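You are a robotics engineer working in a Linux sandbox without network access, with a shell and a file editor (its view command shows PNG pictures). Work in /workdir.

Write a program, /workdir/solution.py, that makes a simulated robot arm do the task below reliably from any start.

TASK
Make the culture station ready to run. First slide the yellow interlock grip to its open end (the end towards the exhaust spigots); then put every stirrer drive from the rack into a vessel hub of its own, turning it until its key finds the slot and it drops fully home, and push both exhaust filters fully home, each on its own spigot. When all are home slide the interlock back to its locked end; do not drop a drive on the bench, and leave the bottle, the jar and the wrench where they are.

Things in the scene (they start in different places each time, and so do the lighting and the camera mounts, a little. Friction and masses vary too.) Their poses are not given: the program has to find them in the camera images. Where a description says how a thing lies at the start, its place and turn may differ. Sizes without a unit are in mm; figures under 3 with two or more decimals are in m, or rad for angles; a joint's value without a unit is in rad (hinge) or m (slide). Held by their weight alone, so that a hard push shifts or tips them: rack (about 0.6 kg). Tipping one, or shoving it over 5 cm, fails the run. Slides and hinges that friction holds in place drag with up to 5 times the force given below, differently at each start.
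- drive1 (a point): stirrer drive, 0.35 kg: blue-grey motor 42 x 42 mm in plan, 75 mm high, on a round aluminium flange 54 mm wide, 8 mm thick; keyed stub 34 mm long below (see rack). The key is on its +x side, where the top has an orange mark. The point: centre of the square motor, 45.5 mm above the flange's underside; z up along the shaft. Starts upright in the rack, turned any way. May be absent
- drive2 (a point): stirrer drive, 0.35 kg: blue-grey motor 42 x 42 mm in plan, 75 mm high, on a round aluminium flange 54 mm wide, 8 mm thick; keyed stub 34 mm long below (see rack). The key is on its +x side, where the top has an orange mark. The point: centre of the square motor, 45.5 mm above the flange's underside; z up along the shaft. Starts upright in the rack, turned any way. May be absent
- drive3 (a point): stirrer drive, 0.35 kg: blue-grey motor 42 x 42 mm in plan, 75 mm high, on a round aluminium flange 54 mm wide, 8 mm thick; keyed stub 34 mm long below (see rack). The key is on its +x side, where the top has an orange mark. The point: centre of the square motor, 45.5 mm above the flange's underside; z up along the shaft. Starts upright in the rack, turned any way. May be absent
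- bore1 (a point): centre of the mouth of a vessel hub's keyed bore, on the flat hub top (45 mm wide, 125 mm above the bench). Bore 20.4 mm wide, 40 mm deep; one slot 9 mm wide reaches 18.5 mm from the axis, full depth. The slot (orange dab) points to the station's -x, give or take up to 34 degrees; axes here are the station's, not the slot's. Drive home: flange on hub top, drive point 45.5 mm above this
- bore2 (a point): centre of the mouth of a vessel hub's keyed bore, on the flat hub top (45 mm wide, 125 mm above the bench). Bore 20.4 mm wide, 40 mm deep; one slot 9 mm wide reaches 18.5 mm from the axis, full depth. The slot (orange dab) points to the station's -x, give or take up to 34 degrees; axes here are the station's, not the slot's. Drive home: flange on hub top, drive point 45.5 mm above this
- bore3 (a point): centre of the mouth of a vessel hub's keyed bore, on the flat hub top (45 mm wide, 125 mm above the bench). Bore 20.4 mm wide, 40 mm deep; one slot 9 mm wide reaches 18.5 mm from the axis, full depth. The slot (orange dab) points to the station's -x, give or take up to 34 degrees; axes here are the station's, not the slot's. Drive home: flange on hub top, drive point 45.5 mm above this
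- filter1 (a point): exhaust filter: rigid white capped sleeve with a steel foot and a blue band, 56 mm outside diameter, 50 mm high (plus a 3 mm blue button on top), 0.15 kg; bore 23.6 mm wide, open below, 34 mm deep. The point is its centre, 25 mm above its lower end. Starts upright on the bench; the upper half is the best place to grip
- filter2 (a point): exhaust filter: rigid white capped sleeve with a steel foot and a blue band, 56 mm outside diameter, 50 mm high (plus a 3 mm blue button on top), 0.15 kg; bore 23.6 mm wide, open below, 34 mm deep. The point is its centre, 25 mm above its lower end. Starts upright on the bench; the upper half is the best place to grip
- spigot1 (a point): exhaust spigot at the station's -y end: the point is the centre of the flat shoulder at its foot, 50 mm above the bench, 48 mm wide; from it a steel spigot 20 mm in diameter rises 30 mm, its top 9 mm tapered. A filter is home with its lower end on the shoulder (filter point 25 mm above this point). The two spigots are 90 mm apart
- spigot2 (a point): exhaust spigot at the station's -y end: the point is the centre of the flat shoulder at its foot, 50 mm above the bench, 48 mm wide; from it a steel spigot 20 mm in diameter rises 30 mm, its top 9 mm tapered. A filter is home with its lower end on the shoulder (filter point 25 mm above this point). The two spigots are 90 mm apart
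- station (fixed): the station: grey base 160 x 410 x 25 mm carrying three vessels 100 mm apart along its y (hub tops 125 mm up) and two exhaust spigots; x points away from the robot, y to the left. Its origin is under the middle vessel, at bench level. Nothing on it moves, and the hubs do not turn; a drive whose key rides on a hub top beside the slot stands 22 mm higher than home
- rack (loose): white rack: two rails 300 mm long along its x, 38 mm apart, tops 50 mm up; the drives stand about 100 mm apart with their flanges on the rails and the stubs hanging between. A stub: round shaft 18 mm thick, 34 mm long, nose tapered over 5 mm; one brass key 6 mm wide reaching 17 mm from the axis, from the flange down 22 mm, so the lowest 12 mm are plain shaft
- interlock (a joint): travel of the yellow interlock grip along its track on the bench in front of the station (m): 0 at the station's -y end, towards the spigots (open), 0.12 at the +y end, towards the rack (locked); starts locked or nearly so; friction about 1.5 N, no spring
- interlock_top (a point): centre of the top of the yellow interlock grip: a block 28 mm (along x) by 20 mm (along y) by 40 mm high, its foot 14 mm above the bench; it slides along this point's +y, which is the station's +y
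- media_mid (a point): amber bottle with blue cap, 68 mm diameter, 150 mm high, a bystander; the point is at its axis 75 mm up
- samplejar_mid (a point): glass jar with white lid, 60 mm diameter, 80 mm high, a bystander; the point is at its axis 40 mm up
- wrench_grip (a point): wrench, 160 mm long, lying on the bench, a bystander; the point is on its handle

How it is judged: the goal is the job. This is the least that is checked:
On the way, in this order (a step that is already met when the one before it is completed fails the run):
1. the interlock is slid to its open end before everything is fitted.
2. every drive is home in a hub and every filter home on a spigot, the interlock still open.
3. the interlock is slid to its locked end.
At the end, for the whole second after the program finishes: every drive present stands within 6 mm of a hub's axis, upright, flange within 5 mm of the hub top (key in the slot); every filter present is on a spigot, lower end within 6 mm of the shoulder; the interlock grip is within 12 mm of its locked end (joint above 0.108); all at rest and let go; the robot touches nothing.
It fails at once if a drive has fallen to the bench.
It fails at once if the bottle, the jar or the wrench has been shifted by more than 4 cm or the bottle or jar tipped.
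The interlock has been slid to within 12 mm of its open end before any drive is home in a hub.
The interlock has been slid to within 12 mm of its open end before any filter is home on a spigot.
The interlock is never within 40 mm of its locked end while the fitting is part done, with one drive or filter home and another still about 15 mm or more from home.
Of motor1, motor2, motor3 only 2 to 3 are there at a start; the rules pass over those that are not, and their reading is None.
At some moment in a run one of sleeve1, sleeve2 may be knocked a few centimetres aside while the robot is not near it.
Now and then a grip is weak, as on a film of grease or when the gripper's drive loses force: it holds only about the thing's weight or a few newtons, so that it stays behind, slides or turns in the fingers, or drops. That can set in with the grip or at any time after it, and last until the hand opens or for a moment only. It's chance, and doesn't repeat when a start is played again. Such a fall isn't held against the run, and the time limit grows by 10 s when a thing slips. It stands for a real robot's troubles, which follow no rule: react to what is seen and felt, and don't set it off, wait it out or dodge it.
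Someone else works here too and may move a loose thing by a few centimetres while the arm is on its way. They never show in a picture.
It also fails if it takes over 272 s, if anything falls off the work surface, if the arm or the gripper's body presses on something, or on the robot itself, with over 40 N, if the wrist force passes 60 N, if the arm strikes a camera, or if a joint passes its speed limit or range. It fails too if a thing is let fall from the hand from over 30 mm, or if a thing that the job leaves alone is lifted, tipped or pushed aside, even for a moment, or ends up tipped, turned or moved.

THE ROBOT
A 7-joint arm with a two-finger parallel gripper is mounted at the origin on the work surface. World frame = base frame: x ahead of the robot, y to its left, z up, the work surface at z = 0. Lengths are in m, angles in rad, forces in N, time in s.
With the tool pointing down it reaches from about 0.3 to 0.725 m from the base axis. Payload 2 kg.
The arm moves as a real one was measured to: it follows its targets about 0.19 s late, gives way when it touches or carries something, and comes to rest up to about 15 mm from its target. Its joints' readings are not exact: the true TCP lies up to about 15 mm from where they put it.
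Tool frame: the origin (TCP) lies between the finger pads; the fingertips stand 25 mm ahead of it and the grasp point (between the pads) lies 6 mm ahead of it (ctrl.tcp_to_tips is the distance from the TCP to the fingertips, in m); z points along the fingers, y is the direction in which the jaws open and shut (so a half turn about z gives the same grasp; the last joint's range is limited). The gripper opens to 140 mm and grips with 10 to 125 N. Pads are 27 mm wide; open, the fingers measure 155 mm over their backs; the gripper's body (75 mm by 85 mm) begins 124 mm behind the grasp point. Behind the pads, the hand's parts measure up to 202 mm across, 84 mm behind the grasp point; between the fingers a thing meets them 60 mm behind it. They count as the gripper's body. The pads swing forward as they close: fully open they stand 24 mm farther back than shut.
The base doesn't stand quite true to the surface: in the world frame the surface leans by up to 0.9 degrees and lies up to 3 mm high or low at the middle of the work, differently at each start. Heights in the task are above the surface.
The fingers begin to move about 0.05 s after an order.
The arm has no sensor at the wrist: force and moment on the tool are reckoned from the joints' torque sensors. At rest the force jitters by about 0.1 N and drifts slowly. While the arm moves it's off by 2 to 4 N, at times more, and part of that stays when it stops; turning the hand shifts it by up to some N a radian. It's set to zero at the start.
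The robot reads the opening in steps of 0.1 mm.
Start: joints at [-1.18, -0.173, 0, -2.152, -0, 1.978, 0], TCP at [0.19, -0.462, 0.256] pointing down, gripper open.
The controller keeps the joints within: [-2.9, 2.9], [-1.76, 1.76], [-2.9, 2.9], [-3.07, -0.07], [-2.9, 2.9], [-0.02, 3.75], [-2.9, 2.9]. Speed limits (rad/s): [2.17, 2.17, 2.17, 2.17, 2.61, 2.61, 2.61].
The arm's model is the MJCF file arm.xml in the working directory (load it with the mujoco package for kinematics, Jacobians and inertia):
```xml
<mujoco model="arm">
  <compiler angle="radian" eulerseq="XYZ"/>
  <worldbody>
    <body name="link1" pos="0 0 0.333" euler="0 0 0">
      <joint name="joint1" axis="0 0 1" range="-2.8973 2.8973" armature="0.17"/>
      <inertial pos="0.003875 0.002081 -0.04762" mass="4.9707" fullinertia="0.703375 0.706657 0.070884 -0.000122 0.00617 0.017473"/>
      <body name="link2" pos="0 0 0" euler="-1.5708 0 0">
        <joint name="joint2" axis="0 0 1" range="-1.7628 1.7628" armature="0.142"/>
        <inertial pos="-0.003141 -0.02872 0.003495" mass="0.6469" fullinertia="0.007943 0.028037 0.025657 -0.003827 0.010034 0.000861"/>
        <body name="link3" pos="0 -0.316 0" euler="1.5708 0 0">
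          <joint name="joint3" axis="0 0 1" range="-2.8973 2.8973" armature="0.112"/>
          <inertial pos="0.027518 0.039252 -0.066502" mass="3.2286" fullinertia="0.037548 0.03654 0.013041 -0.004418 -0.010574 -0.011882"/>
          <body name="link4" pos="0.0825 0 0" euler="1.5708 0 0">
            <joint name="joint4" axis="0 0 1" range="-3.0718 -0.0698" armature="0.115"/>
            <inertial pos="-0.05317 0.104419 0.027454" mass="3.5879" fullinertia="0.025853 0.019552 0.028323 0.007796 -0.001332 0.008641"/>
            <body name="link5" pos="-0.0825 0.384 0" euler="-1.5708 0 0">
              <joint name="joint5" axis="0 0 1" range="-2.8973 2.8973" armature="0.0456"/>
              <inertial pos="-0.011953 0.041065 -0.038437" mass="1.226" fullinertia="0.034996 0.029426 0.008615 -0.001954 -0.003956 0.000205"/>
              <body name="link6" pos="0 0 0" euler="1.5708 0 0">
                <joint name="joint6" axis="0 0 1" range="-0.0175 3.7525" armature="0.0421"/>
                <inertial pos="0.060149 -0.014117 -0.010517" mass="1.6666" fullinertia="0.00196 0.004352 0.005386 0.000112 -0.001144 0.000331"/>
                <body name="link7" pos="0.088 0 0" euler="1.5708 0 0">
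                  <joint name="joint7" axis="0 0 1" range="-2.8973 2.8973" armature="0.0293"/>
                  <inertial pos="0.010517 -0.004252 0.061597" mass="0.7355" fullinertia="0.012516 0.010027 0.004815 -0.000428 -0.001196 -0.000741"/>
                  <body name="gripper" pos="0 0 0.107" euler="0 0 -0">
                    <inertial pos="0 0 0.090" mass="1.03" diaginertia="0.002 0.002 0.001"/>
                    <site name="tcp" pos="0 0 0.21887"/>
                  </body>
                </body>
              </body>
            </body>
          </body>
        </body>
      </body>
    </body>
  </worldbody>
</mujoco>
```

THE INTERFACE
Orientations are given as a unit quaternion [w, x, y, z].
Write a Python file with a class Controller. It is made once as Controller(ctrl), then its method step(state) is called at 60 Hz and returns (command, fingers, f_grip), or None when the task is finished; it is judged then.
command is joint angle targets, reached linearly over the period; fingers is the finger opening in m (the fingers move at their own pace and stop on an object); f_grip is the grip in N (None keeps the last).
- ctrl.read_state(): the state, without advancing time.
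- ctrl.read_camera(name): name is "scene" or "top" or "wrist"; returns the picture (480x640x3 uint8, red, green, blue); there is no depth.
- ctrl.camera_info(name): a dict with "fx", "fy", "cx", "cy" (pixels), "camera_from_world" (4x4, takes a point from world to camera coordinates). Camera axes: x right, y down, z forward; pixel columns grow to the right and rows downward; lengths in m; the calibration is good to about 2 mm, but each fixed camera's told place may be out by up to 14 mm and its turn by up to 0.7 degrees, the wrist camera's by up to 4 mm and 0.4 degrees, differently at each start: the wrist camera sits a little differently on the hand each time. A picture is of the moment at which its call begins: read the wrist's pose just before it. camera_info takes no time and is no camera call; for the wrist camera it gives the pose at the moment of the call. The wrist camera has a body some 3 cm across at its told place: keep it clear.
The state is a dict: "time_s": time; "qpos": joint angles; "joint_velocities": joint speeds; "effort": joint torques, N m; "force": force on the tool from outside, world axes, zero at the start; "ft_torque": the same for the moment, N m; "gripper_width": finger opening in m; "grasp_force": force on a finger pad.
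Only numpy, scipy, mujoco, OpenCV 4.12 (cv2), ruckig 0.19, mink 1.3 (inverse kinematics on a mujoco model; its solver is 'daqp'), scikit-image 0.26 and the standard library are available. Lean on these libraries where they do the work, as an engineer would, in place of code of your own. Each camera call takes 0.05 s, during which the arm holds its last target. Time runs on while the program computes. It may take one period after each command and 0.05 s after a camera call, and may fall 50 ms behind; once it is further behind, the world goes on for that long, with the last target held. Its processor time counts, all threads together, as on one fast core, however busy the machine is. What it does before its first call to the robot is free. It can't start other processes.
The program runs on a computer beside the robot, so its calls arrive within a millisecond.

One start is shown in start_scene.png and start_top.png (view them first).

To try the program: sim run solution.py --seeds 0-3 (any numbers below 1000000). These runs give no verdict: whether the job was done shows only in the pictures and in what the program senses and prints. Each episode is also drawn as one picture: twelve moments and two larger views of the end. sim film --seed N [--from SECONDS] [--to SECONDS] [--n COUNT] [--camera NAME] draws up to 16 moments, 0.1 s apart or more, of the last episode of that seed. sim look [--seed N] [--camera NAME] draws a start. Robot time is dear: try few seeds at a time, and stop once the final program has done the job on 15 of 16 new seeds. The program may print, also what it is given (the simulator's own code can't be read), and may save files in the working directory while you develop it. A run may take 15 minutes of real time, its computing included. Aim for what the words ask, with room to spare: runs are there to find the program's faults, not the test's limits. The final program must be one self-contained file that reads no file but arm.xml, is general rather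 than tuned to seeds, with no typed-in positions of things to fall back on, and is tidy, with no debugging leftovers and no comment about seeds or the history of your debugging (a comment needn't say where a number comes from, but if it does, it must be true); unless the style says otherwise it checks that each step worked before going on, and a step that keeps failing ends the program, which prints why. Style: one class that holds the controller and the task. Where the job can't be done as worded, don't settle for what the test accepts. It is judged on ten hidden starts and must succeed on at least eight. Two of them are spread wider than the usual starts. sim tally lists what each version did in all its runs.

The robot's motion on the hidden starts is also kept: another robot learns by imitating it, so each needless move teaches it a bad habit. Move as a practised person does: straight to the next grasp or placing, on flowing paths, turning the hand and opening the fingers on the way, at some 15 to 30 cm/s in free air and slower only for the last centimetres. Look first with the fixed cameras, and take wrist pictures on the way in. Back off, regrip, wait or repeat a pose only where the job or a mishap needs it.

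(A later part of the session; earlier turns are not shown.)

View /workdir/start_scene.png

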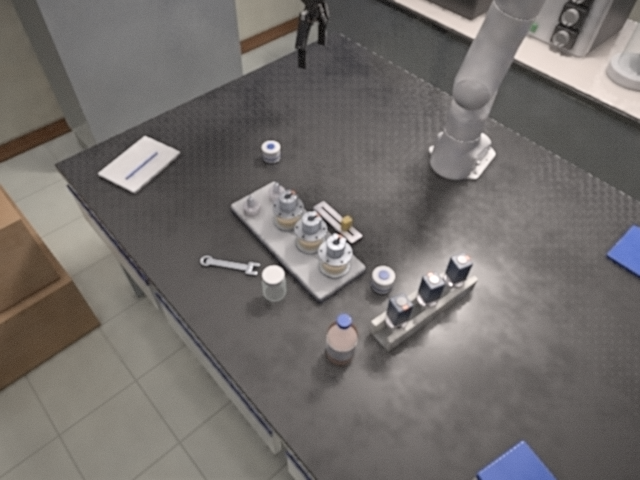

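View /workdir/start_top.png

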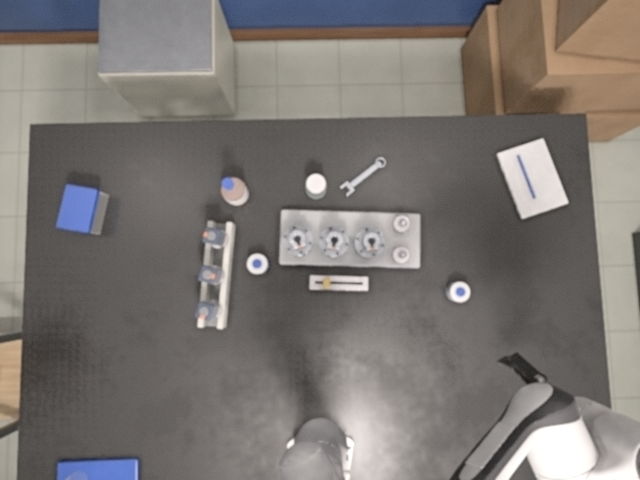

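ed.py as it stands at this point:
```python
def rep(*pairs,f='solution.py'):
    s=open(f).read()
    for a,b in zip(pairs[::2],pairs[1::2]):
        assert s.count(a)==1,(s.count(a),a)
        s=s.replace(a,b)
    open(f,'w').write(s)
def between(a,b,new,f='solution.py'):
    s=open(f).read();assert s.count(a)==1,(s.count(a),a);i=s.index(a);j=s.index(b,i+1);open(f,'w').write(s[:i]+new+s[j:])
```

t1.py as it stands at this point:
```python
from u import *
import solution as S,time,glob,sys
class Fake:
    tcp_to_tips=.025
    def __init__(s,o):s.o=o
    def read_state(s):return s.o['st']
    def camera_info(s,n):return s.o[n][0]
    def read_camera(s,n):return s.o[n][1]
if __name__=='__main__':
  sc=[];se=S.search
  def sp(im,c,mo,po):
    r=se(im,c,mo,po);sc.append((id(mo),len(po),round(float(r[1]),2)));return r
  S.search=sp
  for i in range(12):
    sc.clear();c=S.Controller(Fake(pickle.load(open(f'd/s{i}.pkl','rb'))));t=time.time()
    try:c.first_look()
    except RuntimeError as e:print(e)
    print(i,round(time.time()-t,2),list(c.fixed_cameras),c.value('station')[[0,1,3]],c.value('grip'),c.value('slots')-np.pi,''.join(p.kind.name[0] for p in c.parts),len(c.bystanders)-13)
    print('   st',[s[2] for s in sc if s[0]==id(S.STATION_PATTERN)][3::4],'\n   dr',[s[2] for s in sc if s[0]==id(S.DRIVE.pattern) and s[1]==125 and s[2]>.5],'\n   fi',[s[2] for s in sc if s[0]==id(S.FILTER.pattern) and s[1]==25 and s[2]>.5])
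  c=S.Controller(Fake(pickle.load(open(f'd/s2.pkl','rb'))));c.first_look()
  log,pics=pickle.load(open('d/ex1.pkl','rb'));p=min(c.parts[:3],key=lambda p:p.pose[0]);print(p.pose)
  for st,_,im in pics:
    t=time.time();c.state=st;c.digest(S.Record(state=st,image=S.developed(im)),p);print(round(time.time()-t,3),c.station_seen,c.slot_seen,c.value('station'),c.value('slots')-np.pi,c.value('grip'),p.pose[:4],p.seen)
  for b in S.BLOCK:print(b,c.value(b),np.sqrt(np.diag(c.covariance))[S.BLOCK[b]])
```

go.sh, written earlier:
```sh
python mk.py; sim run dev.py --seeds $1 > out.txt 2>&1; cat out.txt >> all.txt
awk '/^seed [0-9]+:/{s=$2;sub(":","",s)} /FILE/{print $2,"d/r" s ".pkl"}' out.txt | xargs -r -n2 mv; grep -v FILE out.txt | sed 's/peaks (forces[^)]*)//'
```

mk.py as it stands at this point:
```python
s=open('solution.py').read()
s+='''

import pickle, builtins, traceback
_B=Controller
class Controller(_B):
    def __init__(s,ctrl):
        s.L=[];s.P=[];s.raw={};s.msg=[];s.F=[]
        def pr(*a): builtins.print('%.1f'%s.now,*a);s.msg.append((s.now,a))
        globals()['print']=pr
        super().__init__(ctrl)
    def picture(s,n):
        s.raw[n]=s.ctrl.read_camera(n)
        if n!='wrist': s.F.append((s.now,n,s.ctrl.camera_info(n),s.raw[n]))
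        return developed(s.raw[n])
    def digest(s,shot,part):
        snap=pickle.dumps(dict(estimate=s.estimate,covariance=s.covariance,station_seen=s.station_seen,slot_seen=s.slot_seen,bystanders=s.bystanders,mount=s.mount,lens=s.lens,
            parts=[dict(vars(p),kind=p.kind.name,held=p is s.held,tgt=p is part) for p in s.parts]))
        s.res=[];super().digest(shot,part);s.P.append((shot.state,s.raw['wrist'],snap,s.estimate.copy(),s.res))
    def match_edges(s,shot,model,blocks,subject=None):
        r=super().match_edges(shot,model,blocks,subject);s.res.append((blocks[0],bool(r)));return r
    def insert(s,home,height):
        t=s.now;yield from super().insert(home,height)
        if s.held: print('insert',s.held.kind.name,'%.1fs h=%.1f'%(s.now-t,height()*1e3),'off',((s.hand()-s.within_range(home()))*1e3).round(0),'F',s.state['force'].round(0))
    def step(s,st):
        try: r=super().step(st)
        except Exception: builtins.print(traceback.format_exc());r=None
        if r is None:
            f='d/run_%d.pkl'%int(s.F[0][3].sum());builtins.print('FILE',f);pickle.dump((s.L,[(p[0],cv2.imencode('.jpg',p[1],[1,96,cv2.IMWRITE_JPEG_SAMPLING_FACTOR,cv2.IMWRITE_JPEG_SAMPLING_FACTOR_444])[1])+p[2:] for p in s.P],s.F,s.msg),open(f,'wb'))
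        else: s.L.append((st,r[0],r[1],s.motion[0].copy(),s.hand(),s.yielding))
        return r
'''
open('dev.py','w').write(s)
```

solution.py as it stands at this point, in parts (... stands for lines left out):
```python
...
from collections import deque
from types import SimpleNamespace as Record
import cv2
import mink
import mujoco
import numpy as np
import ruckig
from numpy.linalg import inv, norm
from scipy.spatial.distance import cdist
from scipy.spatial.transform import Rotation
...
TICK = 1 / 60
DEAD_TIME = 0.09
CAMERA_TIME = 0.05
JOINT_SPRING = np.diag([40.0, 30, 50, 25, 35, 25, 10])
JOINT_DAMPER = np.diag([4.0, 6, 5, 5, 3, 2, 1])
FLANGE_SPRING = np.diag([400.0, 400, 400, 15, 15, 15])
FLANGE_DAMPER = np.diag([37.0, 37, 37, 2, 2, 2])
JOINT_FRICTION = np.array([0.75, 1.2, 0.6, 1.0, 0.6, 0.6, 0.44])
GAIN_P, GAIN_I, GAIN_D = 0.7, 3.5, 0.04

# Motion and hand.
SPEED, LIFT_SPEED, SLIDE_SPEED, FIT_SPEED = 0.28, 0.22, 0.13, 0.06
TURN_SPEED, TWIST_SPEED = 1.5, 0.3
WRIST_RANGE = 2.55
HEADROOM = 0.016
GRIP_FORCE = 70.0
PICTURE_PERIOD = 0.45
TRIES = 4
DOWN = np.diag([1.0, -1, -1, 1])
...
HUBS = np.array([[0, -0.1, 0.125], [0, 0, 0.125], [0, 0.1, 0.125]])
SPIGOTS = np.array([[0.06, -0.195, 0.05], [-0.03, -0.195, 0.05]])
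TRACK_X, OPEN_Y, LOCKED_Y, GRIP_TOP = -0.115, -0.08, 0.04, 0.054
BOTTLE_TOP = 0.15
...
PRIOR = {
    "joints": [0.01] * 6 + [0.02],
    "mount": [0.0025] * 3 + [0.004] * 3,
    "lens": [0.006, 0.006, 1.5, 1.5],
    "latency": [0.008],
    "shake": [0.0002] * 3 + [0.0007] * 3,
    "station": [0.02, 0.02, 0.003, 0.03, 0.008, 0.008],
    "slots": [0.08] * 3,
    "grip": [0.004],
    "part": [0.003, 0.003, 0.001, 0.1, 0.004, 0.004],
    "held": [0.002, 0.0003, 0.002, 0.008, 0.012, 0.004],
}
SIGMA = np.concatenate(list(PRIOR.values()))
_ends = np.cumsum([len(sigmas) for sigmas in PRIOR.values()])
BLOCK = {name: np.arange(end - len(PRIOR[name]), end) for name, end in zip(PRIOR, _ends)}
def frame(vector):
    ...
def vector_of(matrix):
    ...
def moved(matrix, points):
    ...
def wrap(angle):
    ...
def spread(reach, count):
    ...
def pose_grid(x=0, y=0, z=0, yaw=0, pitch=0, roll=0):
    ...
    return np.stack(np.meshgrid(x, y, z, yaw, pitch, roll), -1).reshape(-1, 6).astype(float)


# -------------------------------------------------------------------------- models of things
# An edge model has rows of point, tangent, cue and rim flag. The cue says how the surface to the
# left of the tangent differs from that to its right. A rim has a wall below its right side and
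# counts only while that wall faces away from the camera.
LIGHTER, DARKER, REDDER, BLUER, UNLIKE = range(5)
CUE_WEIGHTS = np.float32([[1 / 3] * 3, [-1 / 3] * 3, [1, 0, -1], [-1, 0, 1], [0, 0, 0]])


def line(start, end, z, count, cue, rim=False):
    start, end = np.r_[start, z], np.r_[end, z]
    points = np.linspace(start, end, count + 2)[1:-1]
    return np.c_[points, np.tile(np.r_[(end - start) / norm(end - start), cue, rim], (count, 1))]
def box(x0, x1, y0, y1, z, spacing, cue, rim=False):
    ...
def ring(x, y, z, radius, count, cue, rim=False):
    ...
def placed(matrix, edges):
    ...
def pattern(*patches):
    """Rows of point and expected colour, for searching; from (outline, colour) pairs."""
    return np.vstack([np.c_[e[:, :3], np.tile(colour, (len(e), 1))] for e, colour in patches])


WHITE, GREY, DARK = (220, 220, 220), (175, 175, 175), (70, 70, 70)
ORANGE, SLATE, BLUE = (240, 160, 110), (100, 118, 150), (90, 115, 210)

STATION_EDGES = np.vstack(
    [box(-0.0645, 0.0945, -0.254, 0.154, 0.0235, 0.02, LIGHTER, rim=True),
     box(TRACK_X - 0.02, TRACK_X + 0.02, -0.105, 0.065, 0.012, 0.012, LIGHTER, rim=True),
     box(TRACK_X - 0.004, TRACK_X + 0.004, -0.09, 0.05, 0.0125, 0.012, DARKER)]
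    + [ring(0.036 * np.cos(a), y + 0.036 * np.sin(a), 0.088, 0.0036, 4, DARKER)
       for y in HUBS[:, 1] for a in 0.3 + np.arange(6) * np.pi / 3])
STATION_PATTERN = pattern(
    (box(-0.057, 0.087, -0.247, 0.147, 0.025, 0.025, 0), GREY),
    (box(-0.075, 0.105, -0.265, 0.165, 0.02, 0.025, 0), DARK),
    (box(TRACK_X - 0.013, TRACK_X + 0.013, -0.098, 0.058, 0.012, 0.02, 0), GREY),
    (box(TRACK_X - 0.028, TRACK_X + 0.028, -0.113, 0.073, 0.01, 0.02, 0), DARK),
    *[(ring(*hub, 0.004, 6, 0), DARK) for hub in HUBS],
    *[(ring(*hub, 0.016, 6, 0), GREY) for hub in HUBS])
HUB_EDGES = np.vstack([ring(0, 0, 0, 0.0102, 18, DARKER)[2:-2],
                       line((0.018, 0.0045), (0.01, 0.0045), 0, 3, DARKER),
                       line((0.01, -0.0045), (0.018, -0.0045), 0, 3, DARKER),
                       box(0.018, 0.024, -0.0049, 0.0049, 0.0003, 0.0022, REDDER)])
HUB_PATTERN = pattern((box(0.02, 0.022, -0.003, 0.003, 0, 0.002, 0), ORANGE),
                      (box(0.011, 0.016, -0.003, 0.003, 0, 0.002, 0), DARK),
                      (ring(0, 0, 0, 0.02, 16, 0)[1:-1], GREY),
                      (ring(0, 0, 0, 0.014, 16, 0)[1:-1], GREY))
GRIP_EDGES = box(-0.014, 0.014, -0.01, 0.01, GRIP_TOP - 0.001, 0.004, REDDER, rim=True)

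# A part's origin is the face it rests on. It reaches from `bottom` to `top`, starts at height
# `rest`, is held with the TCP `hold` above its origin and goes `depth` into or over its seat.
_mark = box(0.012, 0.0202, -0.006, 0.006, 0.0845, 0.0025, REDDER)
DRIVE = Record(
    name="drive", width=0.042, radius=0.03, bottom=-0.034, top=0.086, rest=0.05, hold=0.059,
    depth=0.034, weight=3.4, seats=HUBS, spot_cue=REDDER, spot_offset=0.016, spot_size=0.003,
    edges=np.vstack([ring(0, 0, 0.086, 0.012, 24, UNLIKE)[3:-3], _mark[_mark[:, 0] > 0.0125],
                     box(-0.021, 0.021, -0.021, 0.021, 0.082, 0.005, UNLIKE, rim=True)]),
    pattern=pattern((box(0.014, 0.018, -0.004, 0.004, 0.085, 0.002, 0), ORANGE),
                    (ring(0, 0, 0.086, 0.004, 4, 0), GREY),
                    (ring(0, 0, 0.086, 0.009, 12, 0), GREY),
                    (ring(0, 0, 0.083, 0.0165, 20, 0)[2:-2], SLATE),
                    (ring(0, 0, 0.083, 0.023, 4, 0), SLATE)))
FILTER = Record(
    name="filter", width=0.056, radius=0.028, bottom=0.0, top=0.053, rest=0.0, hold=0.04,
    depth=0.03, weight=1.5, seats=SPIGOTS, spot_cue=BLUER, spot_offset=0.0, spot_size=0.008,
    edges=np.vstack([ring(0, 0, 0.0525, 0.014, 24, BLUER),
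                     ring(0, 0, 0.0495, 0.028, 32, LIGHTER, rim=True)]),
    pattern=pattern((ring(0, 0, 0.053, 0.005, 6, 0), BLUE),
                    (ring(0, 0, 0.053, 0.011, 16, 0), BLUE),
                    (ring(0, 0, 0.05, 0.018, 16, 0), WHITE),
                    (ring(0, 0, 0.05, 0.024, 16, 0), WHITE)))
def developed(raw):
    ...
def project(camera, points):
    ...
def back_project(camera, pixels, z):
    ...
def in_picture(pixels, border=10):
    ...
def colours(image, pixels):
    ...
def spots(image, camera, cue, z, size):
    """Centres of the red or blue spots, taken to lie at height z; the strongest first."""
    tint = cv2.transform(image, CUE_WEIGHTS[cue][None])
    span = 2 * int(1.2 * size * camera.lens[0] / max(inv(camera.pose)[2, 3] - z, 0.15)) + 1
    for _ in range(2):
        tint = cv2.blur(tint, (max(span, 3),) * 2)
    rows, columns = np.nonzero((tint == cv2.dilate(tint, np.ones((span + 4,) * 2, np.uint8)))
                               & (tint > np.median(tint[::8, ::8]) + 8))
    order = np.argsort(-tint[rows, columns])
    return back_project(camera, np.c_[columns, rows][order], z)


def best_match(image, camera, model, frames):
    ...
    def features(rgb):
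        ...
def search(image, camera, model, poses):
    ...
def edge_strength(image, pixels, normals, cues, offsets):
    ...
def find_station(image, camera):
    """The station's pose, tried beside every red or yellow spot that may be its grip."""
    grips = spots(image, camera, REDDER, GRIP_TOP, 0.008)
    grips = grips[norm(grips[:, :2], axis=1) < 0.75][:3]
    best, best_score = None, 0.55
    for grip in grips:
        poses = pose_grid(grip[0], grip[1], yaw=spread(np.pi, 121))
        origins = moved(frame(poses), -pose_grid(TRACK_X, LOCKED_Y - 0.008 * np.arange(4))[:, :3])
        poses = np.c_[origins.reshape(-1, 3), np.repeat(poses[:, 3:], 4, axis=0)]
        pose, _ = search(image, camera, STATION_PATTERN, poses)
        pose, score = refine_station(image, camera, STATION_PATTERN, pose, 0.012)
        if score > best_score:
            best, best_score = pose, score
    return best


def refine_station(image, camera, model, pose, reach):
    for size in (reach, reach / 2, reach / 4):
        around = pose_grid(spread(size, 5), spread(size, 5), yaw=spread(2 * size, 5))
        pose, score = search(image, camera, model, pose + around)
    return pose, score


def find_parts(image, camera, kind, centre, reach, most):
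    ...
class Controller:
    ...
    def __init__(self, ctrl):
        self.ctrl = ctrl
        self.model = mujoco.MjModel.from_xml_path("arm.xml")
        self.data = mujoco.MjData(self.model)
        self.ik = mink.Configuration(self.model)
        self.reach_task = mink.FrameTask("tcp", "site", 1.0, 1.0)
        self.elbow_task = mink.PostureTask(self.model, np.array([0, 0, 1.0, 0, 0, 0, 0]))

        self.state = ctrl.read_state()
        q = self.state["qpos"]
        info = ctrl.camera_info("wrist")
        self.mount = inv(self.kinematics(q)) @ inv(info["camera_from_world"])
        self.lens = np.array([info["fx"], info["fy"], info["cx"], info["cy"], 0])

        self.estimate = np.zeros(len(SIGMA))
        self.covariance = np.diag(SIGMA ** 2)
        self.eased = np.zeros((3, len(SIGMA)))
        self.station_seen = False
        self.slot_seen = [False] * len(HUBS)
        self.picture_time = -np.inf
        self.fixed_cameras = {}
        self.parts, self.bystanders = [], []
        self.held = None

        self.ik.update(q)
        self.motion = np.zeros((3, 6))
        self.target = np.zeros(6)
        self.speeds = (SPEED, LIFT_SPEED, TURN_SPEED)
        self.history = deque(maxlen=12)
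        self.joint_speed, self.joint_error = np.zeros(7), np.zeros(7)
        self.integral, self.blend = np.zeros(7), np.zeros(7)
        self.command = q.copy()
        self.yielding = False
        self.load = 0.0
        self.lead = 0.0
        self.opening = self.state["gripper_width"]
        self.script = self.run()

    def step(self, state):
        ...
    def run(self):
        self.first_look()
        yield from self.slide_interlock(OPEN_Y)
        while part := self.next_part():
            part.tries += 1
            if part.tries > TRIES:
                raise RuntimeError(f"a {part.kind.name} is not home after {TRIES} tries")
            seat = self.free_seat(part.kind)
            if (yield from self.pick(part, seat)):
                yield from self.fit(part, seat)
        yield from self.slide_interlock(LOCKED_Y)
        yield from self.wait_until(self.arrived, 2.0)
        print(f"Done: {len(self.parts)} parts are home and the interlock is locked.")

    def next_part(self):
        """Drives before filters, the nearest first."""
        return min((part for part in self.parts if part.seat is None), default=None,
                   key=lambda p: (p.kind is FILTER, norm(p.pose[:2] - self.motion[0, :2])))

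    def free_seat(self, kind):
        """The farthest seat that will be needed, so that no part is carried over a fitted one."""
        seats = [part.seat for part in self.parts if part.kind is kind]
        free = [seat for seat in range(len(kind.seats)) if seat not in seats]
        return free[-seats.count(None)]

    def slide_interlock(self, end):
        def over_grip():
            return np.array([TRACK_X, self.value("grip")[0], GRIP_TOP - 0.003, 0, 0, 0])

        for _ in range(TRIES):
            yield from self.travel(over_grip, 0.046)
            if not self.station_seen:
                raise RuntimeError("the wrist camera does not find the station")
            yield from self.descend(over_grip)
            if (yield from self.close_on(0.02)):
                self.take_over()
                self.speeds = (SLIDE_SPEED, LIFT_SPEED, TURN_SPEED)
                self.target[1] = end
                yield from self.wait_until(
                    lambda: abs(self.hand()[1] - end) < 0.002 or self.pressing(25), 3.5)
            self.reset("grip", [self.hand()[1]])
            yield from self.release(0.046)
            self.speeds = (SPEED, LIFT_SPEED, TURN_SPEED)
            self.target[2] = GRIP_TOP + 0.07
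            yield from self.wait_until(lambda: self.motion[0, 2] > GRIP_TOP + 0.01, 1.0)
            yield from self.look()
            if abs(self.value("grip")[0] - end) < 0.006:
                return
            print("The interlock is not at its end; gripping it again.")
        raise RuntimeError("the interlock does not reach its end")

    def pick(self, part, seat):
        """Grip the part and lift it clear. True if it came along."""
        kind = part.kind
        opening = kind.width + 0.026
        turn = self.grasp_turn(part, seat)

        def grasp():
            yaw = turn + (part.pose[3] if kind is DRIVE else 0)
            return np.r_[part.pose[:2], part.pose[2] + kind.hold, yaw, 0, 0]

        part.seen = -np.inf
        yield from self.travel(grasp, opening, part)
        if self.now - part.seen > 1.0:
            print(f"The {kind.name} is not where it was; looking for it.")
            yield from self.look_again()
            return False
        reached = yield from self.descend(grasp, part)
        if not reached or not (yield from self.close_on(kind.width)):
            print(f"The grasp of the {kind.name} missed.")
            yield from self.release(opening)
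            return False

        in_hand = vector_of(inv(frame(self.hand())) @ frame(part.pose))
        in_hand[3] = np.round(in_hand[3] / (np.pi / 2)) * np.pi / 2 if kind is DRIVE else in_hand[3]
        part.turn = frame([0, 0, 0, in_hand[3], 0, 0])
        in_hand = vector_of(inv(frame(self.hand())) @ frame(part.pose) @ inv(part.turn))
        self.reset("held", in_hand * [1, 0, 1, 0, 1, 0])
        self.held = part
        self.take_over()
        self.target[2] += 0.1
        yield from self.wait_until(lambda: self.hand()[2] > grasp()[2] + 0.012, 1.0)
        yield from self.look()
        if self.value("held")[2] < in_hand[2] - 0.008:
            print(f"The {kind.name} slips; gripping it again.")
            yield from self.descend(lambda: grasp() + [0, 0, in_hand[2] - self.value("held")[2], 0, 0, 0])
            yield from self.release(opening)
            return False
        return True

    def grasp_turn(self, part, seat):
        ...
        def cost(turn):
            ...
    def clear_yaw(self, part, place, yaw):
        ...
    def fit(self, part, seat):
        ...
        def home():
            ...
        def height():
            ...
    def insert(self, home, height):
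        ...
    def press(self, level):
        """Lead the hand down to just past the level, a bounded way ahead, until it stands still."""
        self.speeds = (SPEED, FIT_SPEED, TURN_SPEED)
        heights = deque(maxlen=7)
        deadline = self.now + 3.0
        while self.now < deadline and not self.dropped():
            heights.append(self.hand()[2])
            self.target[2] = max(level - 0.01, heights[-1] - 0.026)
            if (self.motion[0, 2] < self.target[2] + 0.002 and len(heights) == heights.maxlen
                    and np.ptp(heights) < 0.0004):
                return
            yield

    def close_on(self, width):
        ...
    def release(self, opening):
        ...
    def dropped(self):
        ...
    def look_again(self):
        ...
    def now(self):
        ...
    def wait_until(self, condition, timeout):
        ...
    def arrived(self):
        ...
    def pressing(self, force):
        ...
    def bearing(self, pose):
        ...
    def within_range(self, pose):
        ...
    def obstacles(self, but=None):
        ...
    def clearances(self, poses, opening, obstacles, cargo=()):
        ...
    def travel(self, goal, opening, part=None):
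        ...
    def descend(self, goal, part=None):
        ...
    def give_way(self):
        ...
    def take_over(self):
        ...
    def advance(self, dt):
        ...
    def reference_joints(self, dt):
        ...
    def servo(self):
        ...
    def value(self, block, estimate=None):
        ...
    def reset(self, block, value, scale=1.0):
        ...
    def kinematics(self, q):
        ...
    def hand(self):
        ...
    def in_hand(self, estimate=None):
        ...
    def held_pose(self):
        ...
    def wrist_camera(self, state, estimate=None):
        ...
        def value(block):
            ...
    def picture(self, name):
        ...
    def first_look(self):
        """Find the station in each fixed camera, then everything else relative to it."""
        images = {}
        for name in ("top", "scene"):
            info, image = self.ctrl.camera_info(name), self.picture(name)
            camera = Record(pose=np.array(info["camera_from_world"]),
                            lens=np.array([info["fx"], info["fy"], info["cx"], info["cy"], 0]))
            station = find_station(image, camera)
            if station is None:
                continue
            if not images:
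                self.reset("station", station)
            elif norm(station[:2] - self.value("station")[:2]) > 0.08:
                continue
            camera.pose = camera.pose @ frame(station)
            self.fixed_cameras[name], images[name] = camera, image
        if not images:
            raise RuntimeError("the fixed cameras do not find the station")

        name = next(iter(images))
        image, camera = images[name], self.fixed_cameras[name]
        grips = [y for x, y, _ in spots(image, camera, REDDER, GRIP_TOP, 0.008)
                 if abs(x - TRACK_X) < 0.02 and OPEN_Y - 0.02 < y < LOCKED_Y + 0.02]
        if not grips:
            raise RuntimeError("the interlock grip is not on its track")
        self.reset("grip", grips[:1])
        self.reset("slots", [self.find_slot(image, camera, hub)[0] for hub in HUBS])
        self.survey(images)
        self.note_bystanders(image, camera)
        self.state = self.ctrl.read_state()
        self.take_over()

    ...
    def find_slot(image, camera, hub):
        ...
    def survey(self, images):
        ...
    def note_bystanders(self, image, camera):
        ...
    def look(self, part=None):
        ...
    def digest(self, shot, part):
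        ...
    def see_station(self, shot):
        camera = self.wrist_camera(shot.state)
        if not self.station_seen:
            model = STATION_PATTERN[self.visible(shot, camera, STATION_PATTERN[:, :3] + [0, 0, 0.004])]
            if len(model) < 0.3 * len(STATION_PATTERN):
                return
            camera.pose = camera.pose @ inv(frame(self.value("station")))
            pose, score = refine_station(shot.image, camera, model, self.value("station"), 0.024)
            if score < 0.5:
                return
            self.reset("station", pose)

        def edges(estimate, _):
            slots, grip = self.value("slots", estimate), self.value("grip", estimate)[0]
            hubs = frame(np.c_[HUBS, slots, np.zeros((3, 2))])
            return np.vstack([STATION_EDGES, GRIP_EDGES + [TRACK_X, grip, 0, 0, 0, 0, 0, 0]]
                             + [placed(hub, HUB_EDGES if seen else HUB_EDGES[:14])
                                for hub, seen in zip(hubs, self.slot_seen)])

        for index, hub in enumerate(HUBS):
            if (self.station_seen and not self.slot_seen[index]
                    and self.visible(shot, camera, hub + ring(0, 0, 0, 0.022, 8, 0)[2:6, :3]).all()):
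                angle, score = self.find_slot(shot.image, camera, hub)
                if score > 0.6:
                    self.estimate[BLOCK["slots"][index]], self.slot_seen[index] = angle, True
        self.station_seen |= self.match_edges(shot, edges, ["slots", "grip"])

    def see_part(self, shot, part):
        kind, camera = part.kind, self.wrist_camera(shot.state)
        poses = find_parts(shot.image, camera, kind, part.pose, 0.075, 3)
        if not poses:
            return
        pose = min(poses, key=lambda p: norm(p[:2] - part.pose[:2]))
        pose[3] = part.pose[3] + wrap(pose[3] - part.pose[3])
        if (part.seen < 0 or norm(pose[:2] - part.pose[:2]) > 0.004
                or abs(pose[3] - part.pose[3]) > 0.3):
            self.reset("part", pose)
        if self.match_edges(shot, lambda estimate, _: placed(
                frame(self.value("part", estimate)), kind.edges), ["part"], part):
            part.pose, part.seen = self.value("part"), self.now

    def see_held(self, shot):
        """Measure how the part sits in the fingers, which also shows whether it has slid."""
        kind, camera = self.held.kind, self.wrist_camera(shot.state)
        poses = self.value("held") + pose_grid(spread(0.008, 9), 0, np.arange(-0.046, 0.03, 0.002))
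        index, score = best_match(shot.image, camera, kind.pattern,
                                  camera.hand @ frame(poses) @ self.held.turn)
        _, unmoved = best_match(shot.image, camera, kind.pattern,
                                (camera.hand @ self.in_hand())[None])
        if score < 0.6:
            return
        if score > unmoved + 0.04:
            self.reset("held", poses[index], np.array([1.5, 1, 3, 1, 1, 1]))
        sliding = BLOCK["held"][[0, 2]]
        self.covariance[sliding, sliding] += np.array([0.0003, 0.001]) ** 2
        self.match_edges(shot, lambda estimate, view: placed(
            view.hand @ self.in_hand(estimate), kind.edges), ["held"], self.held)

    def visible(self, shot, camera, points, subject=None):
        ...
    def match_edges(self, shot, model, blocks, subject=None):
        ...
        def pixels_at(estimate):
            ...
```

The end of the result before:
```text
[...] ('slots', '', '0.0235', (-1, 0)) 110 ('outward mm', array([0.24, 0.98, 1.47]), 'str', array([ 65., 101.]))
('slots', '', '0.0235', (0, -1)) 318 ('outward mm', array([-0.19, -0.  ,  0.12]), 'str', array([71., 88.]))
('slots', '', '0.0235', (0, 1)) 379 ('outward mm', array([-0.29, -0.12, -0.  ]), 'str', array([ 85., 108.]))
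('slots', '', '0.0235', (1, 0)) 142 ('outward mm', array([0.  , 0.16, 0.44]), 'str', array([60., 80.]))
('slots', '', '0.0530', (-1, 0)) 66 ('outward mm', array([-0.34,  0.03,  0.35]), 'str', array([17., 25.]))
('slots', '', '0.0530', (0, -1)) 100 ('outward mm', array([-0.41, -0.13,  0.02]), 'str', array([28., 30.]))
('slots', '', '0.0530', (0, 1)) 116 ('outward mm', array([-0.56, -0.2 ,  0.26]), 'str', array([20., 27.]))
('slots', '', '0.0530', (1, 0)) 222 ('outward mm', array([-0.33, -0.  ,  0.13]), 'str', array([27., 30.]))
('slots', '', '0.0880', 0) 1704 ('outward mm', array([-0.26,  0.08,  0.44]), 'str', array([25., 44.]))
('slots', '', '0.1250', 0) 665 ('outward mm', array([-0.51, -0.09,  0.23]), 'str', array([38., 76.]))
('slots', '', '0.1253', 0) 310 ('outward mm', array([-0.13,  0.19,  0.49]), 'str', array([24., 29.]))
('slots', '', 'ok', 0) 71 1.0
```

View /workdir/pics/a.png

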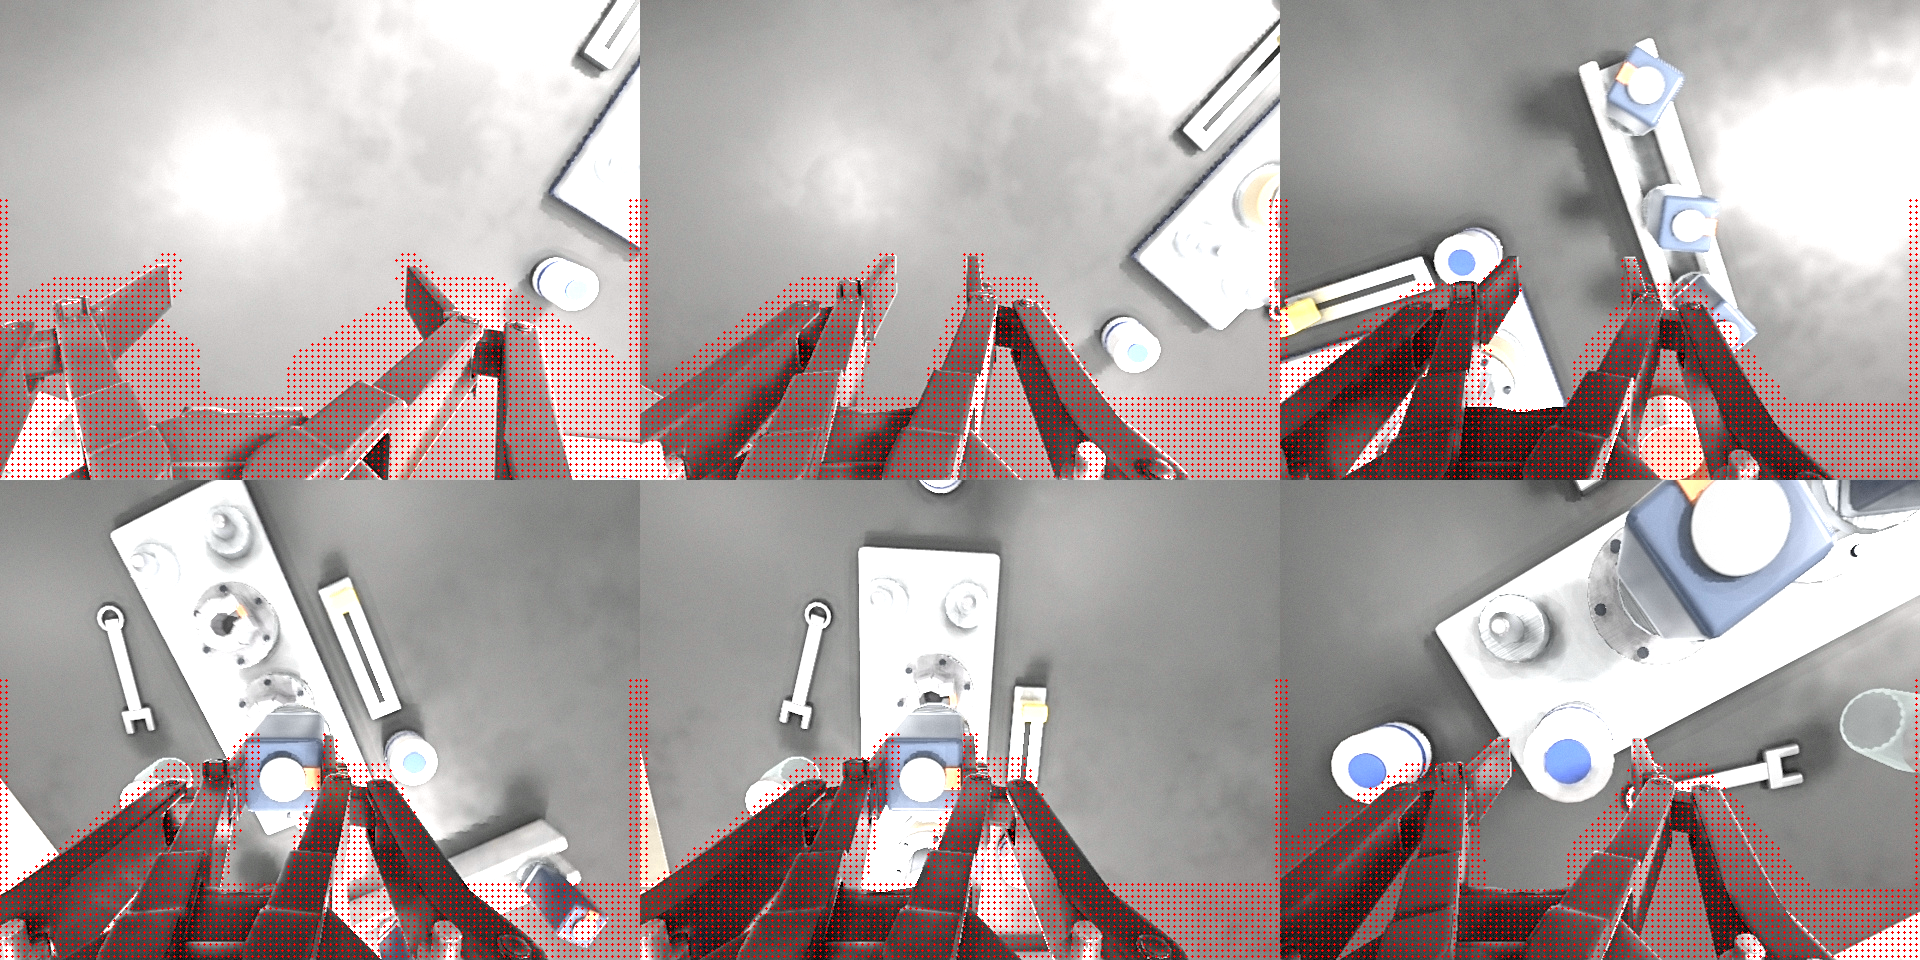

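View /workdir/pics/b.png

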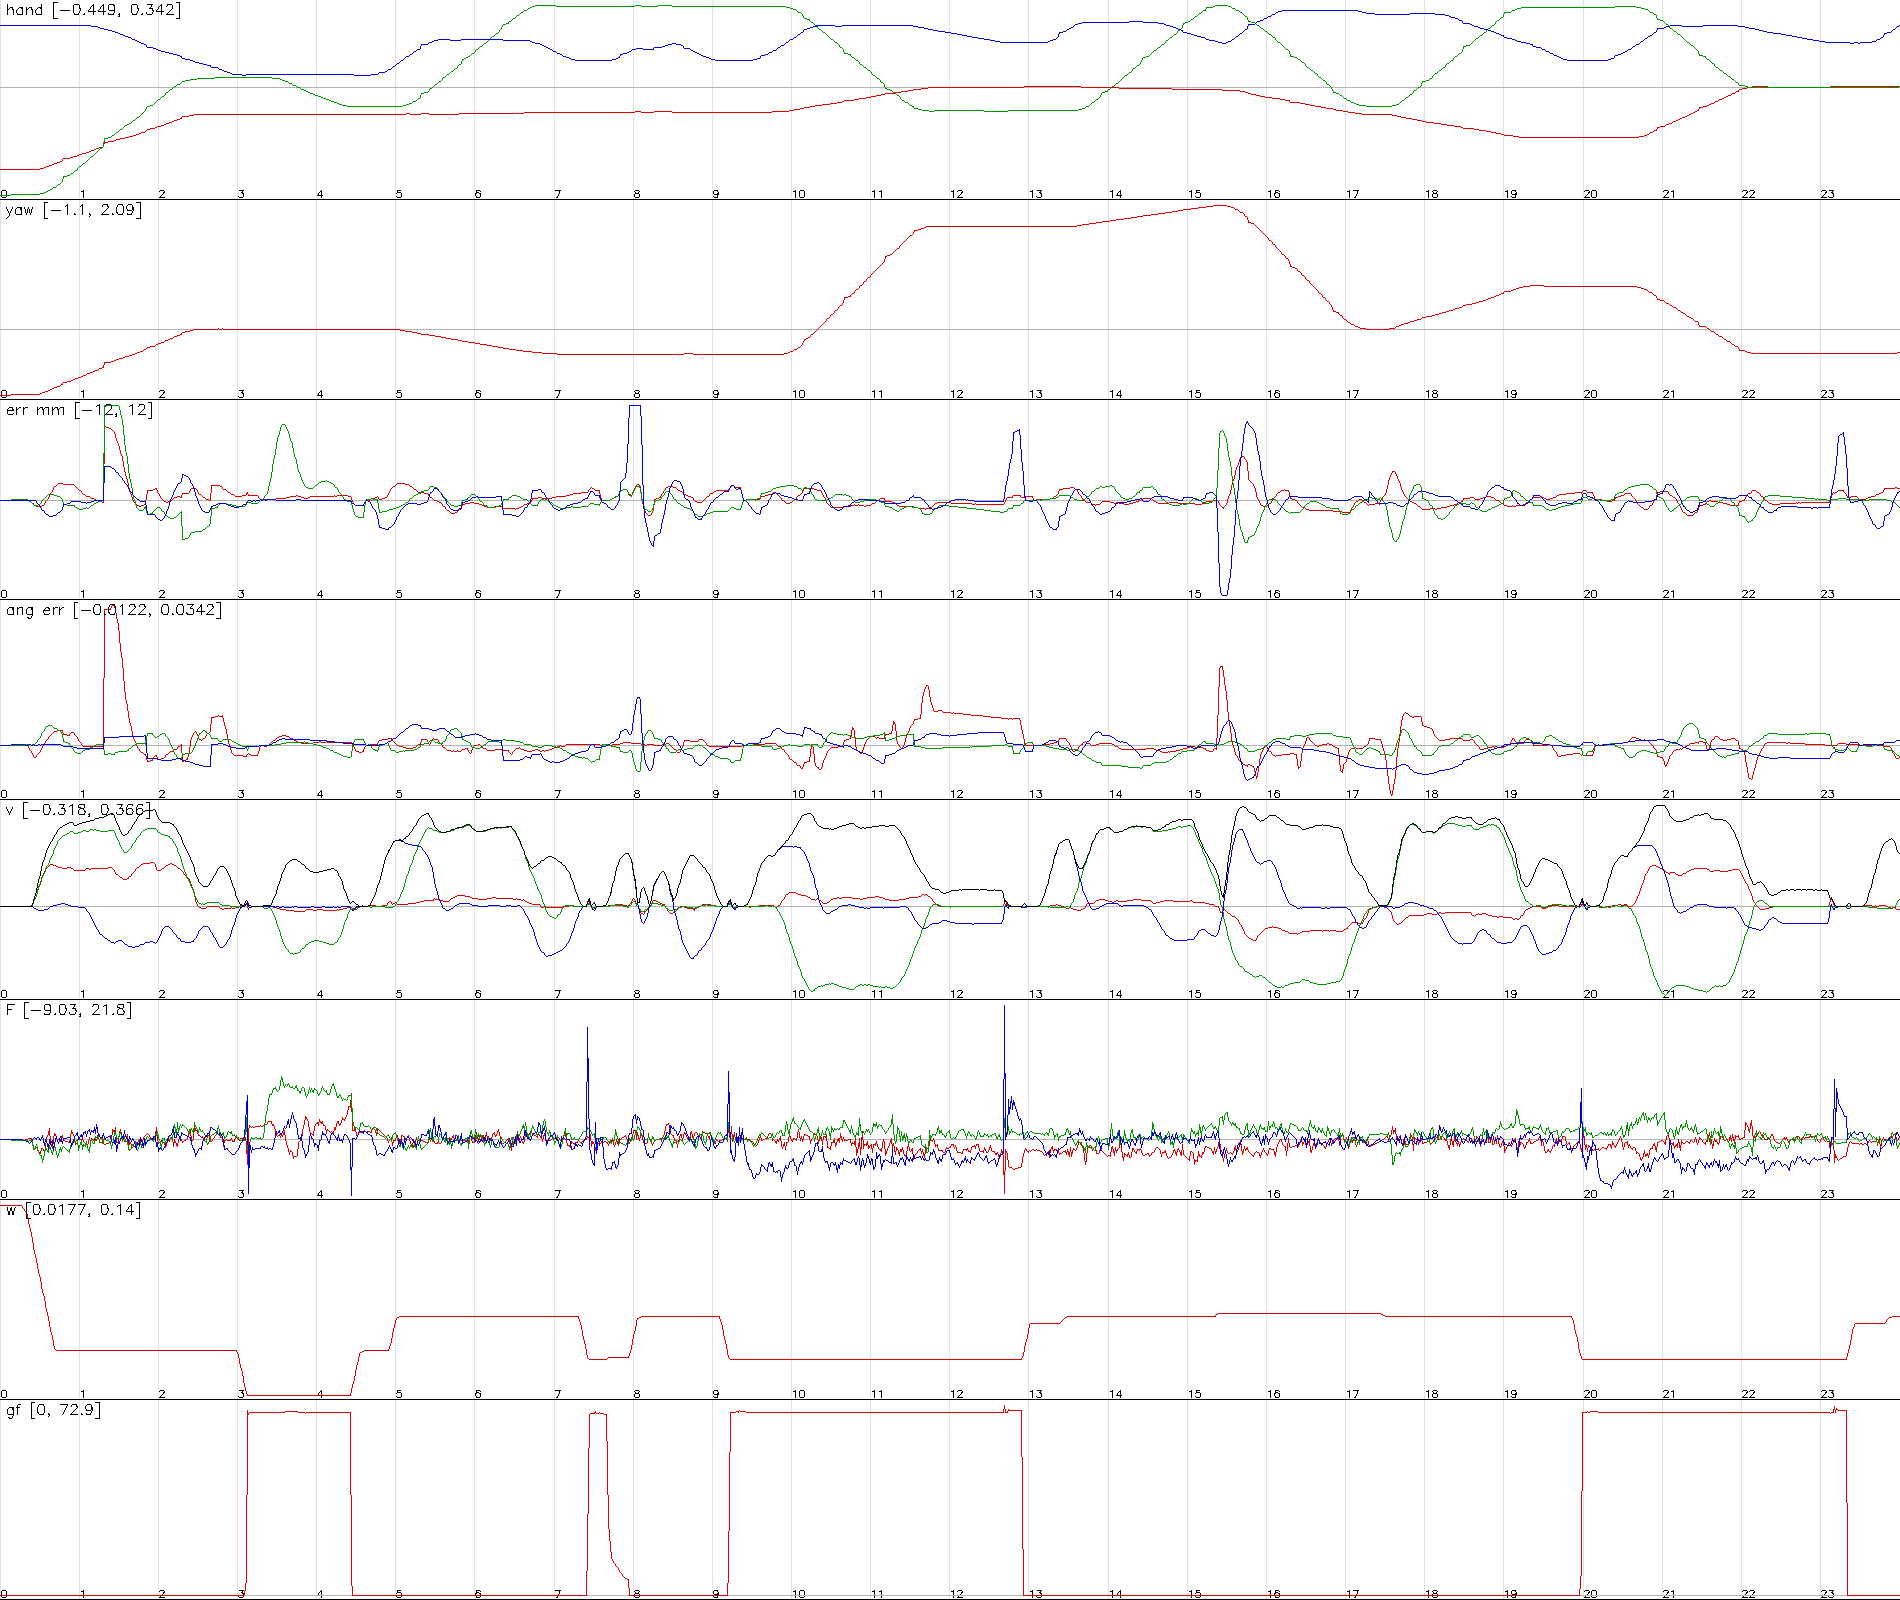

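```bash
cd /workdir; export OMP_NUM_THREADS=1 OPENBLAS_NUM_THREADS=1; python - <<'E'
from ed import *
rep('box(-0.021, 0.021, -0.021, 0.021, 0.082','box(-0.0204, 0.0204, -0.0204, 0.0204, 0.082',
'-0.254, 0.154, 0.0235','-0.2545, 0.1545, 0.0235','TRACK_X - 0.02, TRACK_X + 0.02, -0.105, 0.065','TRACK_X - 0.0197, TRACK_X + 0.0197, -0.105, 0.065',
'= 0.28, 0.22, 0.13, 0.06','= 0.27, 0.2, 0.15, 0.06',
'"""Drives before filters, the nearest first."""','"""The nearest part, filters before drives so that none has to pass over a tall drive."""',
'(p.kind is FILTER, norm','(p.kind is DRIVE, norm','self.free_seat(part.kind)','self.free_seat(part)',
'''        self.take_over()
        yield from self.travel(lambda: np.array([TRACK_X''','''        if self.yielding:
            self.take_over()
        yield from self.travel(lambda: np.array([TRACK_X''',
'''        self.speeds = (SPEED, FIT_SPEED, TURN_SPEED)
        heights''','''        heights''','''            heights.append(self.hand()[2])
''','''            heights.append(self.hand()[2])
            landing = abs(self.motion[0, 2] - level - 0.003) < 0.004
            self.speeds = (SPEED, FIT_SPEED / 2 if landing else FIT_SPEED, TURN_SPEED)
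''','''        self.speeds = (SPEED, LIFT_SPEED, TURN_SPEED)
        under_way = False
''','''        way = abs(goal()[:2] - self.motion[0, :2]) + 1e-6
        self.speeds = (SPEED * way.max() / norm(way), LIFT_SPEED, TURN_SPEED)
        under_way = False
''','''            part.pose, part.seen = self.value("part"), self.now
''','''            pose = self.value("part")
        part.pose, part.seen = pose, self.now
''','pose_grid(spread(0.008, 9), 0,','pose_grid(spread(0.003, 5), 0,','np.array([1.5, 1, 3, 1, 1, 1])','np.array([1.5, 1, 5, 1, 1, 1])')
between('    def free_seat','    def slide_i','''    def free_seat(self, part):
        """A free seat, chosen so that no part need be carried over a fitted one."""
        alike = [other for other in self.parts if other.kind is part.kind]
        loose = [other for other in alike if other.seat is None]
        free = sorted(set(range(len(part.kind.seats))) - {other.seat for other in alike})
        if part.kind is FILTER:
            return free[sum(other.pose[1] < part.pose[1] for other in loose)]
        return free[-len(loose)]

''')
between('''        if not self.station_seen:
            model''','        def edges(','''        if not self.station_seen:
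            grip = np.array([TRACK_X, self.value("grip")[0], GRIP_TOP])
            shifts = spots(shot.image, camera, YELLOWER, GRIP_TOP, 0.008)[:2] - grip
            shifts = shifts[norm(shifts, axis=1) < 0.06]
            if not len(shifts) or not self.visible(shot, camera, grip + shifts[:1]).all():
                return
            camera.pose = camera.pose @ frame(np.r_[shifts[0], 0, 0, 0])
            in_view = self.visible(shot, camera, STATION_PATTERN[:, :3] + [0, 0, 0.004])
            pose, score = refine_station(shot.image, camera, STATION_PATTERN[in_view], np.zeros(6))
            if score < 0.5:
                return
            self.reset("station", vector_of(
                frame(self.value("station")) @ frame(pose + np.r_[shifts[0], 0, 0, 0])))

''')
rep('LIGHTER, DARKER, REDDER, BLUER, UNLIKE = range(5)','LIGHTER, DARKER, REDDER, BLUER, YELLOWER, UNLIKE = range(6)','[-1, 0, 1], [0, 0, 0]]','[-1, 0, 1], [0, 1, -1], [0, 0, 0]]',
'STATION_PATTERN, pose, 0.012)','STATION_PATTERN, pose)','model, pose, reach):','model, pose):','(reach, reach / 2, reach / 4)','(0.012, 0.006, 0.003)',
'grips = spots(image, camera, REDDER','grips = spots(image, camera, YELLOWER','in spots(image, camera, REDDER','in spots(image, camera, YELLOWER','every red or yellow spot','every yellow spot','the red or blue spots','the spots of a colour')
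rep('''        if r is None:
            f=''','''        weak=s.opening==0 and s.held is not None and st['grasp_force']<35
        if weak!=getattr(s,'wk',False): s.wk=weak;print('WEAK' if weak else 'weak over',(s.hand()[:3]*1e3).round())
        if r is None:
            f=''',f='mk.py')
E
python t1.py | grep -E "^[0-9]+ |   st"; python rp.py 1 0 3; time sh go.sh 0,1,3,4
```

```text
0 0.21 ['top', 'scene'] [ 0.6111 -0.0907 -0.1047] [0.037] [-0.35 -0.6   0.35] ddff 3
   st [0.94, 0.84, 0.2, 0.16] 
1 0.2 ['top', 'scene'] [0.6031 0.0876 0.0944] [0.0192] [-0.1   0.05 -0.05] ddff 4
   st [0.92, 0.71, 0.21, 0.19] 
2 0.23 ['top', 'scene'] [ 0.5698 -0.0414 -0.0777] [0.0382] [ 0.25 -0.35 -0.55] dddff 4
   st [0.93, 0.79, 0.2, 0.15] 
3 0.23 ['top', 'scene'] [ 0.5943 -0.0295  0.015 ] [0.0207] [ 0.5  -0.05 -0.45] ddff 5
   st [0.92, 0.7, 0.23, 0.16] 
4 0.25 ['top', 'scene'] [ 0.5437  0.0476 -0.0927] [0.0364] [-0.2  0.  -0.3] dddff 4
   st [0.9, 0.7, 0.02, 0.23] 
5 0.23 ['top', 'scene'] [ 0.5627  0.0606 -0.0524] [0.0241] [ 0.3  -0.15 -0.4 ] ddff 3
   st [0.92, 0.77, 0.17, 0.2] 
6 0.16 ['top', 'scene'] [ 0.6095 -0.0072 -0.027 ] [0.0144] [ 0.35  0.4  -0.25] dddff 5
   st [0.93, 0.81] 
7 0.2 ['top', 'scene'] [ 0.5616 -0.1064 -0.0494] [0.0403] [ 0.05 -0.2   0.35] ddff 4
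   st [0.93, 0.73, 0.27, 0.13] 
8 0.18 ['top', 'scene'] [ 0.5716 -0.1107  0.0494] [0.0191] [ 0.   -0.25 -0.1 ] dddff 4
   st [0.91, 0.62] 
9 0.23 ['top', 'scene'] [ 0.6217 -0.0199  0.0584] [0.0231] [ 0.25 -0.6   0.45] dddff 3
   st [0.92, 0.72, 0.21, 0.15] 
10 0.26 ['top', 'scene'] [ 0.5431 -0.0554 -0.0777] [0.0192] [ 0.65 -0.15  0.55] dddff 4
   st [0.9, 0.76, 0.23, 0.17] 
11 0.26 ['top', 'scene'] [ 0.6035 -0.0313 -0.0927] [0.0319] [ 0.35  0.05 -0.4 ] dddff 3
   st [0.91, 0.17, 0.76, 0.19, 0.13] 
0.28 20ms [] hand [ -463.  -509.   256. -1274.    -1.     0.] grip [0.0192]
0.81 10ms [] hand [ -410.  -447.   256. -1074.     1.    -0.] grip [0.0192]
1.32 39ms [('slots', 65, 1)] hand [-331. -276.  251. -724.   -7.   24.] grip [0.0159]
1.86 41ms [('slots', 50, 1)] hand [-245. -126.  200. -403.    4.   16.] grip [0.0187]
2.39 32ms [('slots', 22, 1)] hand [-158.   22.  135.  -87.   -1.    0.] grip [0.0187]
seed 0: ran (42.79 s, 0.33 s of it while the program computed)
  : {'wrist_N': 8.66, 'joint_speed': 0.75}
  printed:
    9.6 insert filter 1.4s h=0.1 off [ 2. -1.  0. -1. -3. -1.] F [-9. -1.  8.]
    17.0 insert filter 1.4s h=-1.0 off [ 2.  0. -1. -1. -4. -1.] F [-8. -6.  6.]
    19.7 The drive is not where it was; looking for it.
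    28.3 insert drive 1.5s h=-0.2 off [ 0.  1. -0.  1.  4.  2.] F [-7. -1.  5.]
    35.6 insert drive 1.5s h=-0.7 off [ 1.  1. -1.  3. -1. -0.] F [ -7. -11.   3.]
    41.3 Done: 4 parts are home and the interlock is locked.
seed 1: ran (41.39 s, 0.21 s of it while the program computed)
  : {'wrist_N': 13.68, 'joint_speed': 0.75}; upsets: ['sleeve2 knocked at 40.0 s']
  printed:
    13.5 insert filter 1.9s h=0.8 off [ 2.  1.  1.  4. -6.  2.] F [-1.  6.  7.]
    20.3 insert filter 1.6s h=1.3 off [ 1. -2.  1. -4. -3.  1.] F [-2.  6.  6.]
    27.8 insert drive 1.4s h=0.1 off [ 1. -1.  0.  5. -0. -2.] F [-5.  7.  5.]
    34.1 insert drive 1.5s h=1.1 off [ 1. -1.  1.  3.  6. -2.] F [-4.  6.  5.]
    40.0 Done: 4 parts are home and the interlock is locked.
seed 3: ran (37.93 s, 0.24 s of it while the program computed)
  : {'wrist_N': 10.24, 'joint_speed': 0.78}; upsets: ['sleeve1 was moved 25 mm at 2.3 s', 'sleeve2 knocked at 33.3 s']
  printed:
    11.4 insert filter 1.6s h=1.5 off [ 2.  1.  1.  3. -3. -1.] F [-4. -1.  6.]
    17.5 insert filter 1.6s h=-1.2 off [ 1. -1. -1. -2. -2.  1.] F [-4.  1.  5.]
    24.8 insert drive 1.6s h=0.7 off [-0.  1.  1.  3.  1.  0.] F [-4. -1.  5.]
    31.5 insert drive 1.5s h=-0.3 off [ 1. -1. -0.  6.  1. -1.] F [-4. -1.  4.]
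    36.5 Done: 4 parts are home and the interlock is locked.
seed 4: ran (45.89 s, 0.28 s of it while the program computed)
  : {'wrist_N': 9.02, 'joint_speed': 0.77}
  printed:
    11.0 insert filter 1.6s h=-0.4 off [ 1.  1. -0. -3. -4.  1.] F [-1.  1.  7.]
    17.3 insert filter 1.6s h=0.2 off [ 1. -2.  0. -3. -7. -4.] F [-1.  1.  7.]
    25.1 insert drive 1.6s h=-1.6 off [ 1.  1. -2.  1. -2. -5.] F [4. 1. 3.]
    32.0 insert drive 1.5s h=-0.7 off [ 0.  1. -1.  4.  2. -4.] F [4. 0. 4.]
    39.2 insert drive 1.5s h=0.4 off [ 0.  1.  0. -1.  4.  3.] F [-0. -0.  5.]
    44.4 Done: 5 parts are home and the interlock is locked.
seed 0 drawn, picture: /workdir/pics/film_34_0.png
seed 1 drawn, picture: /workdir/pics/film_34_1.png
seed 3 drawn, picture: /workdir/pics/film_34_3.png
seed 4 drawn, picture: /workdir/pics/film_34_4.png
4 run

real	2m53.174s
user	0m0.087s
sys	0m0.059s
```

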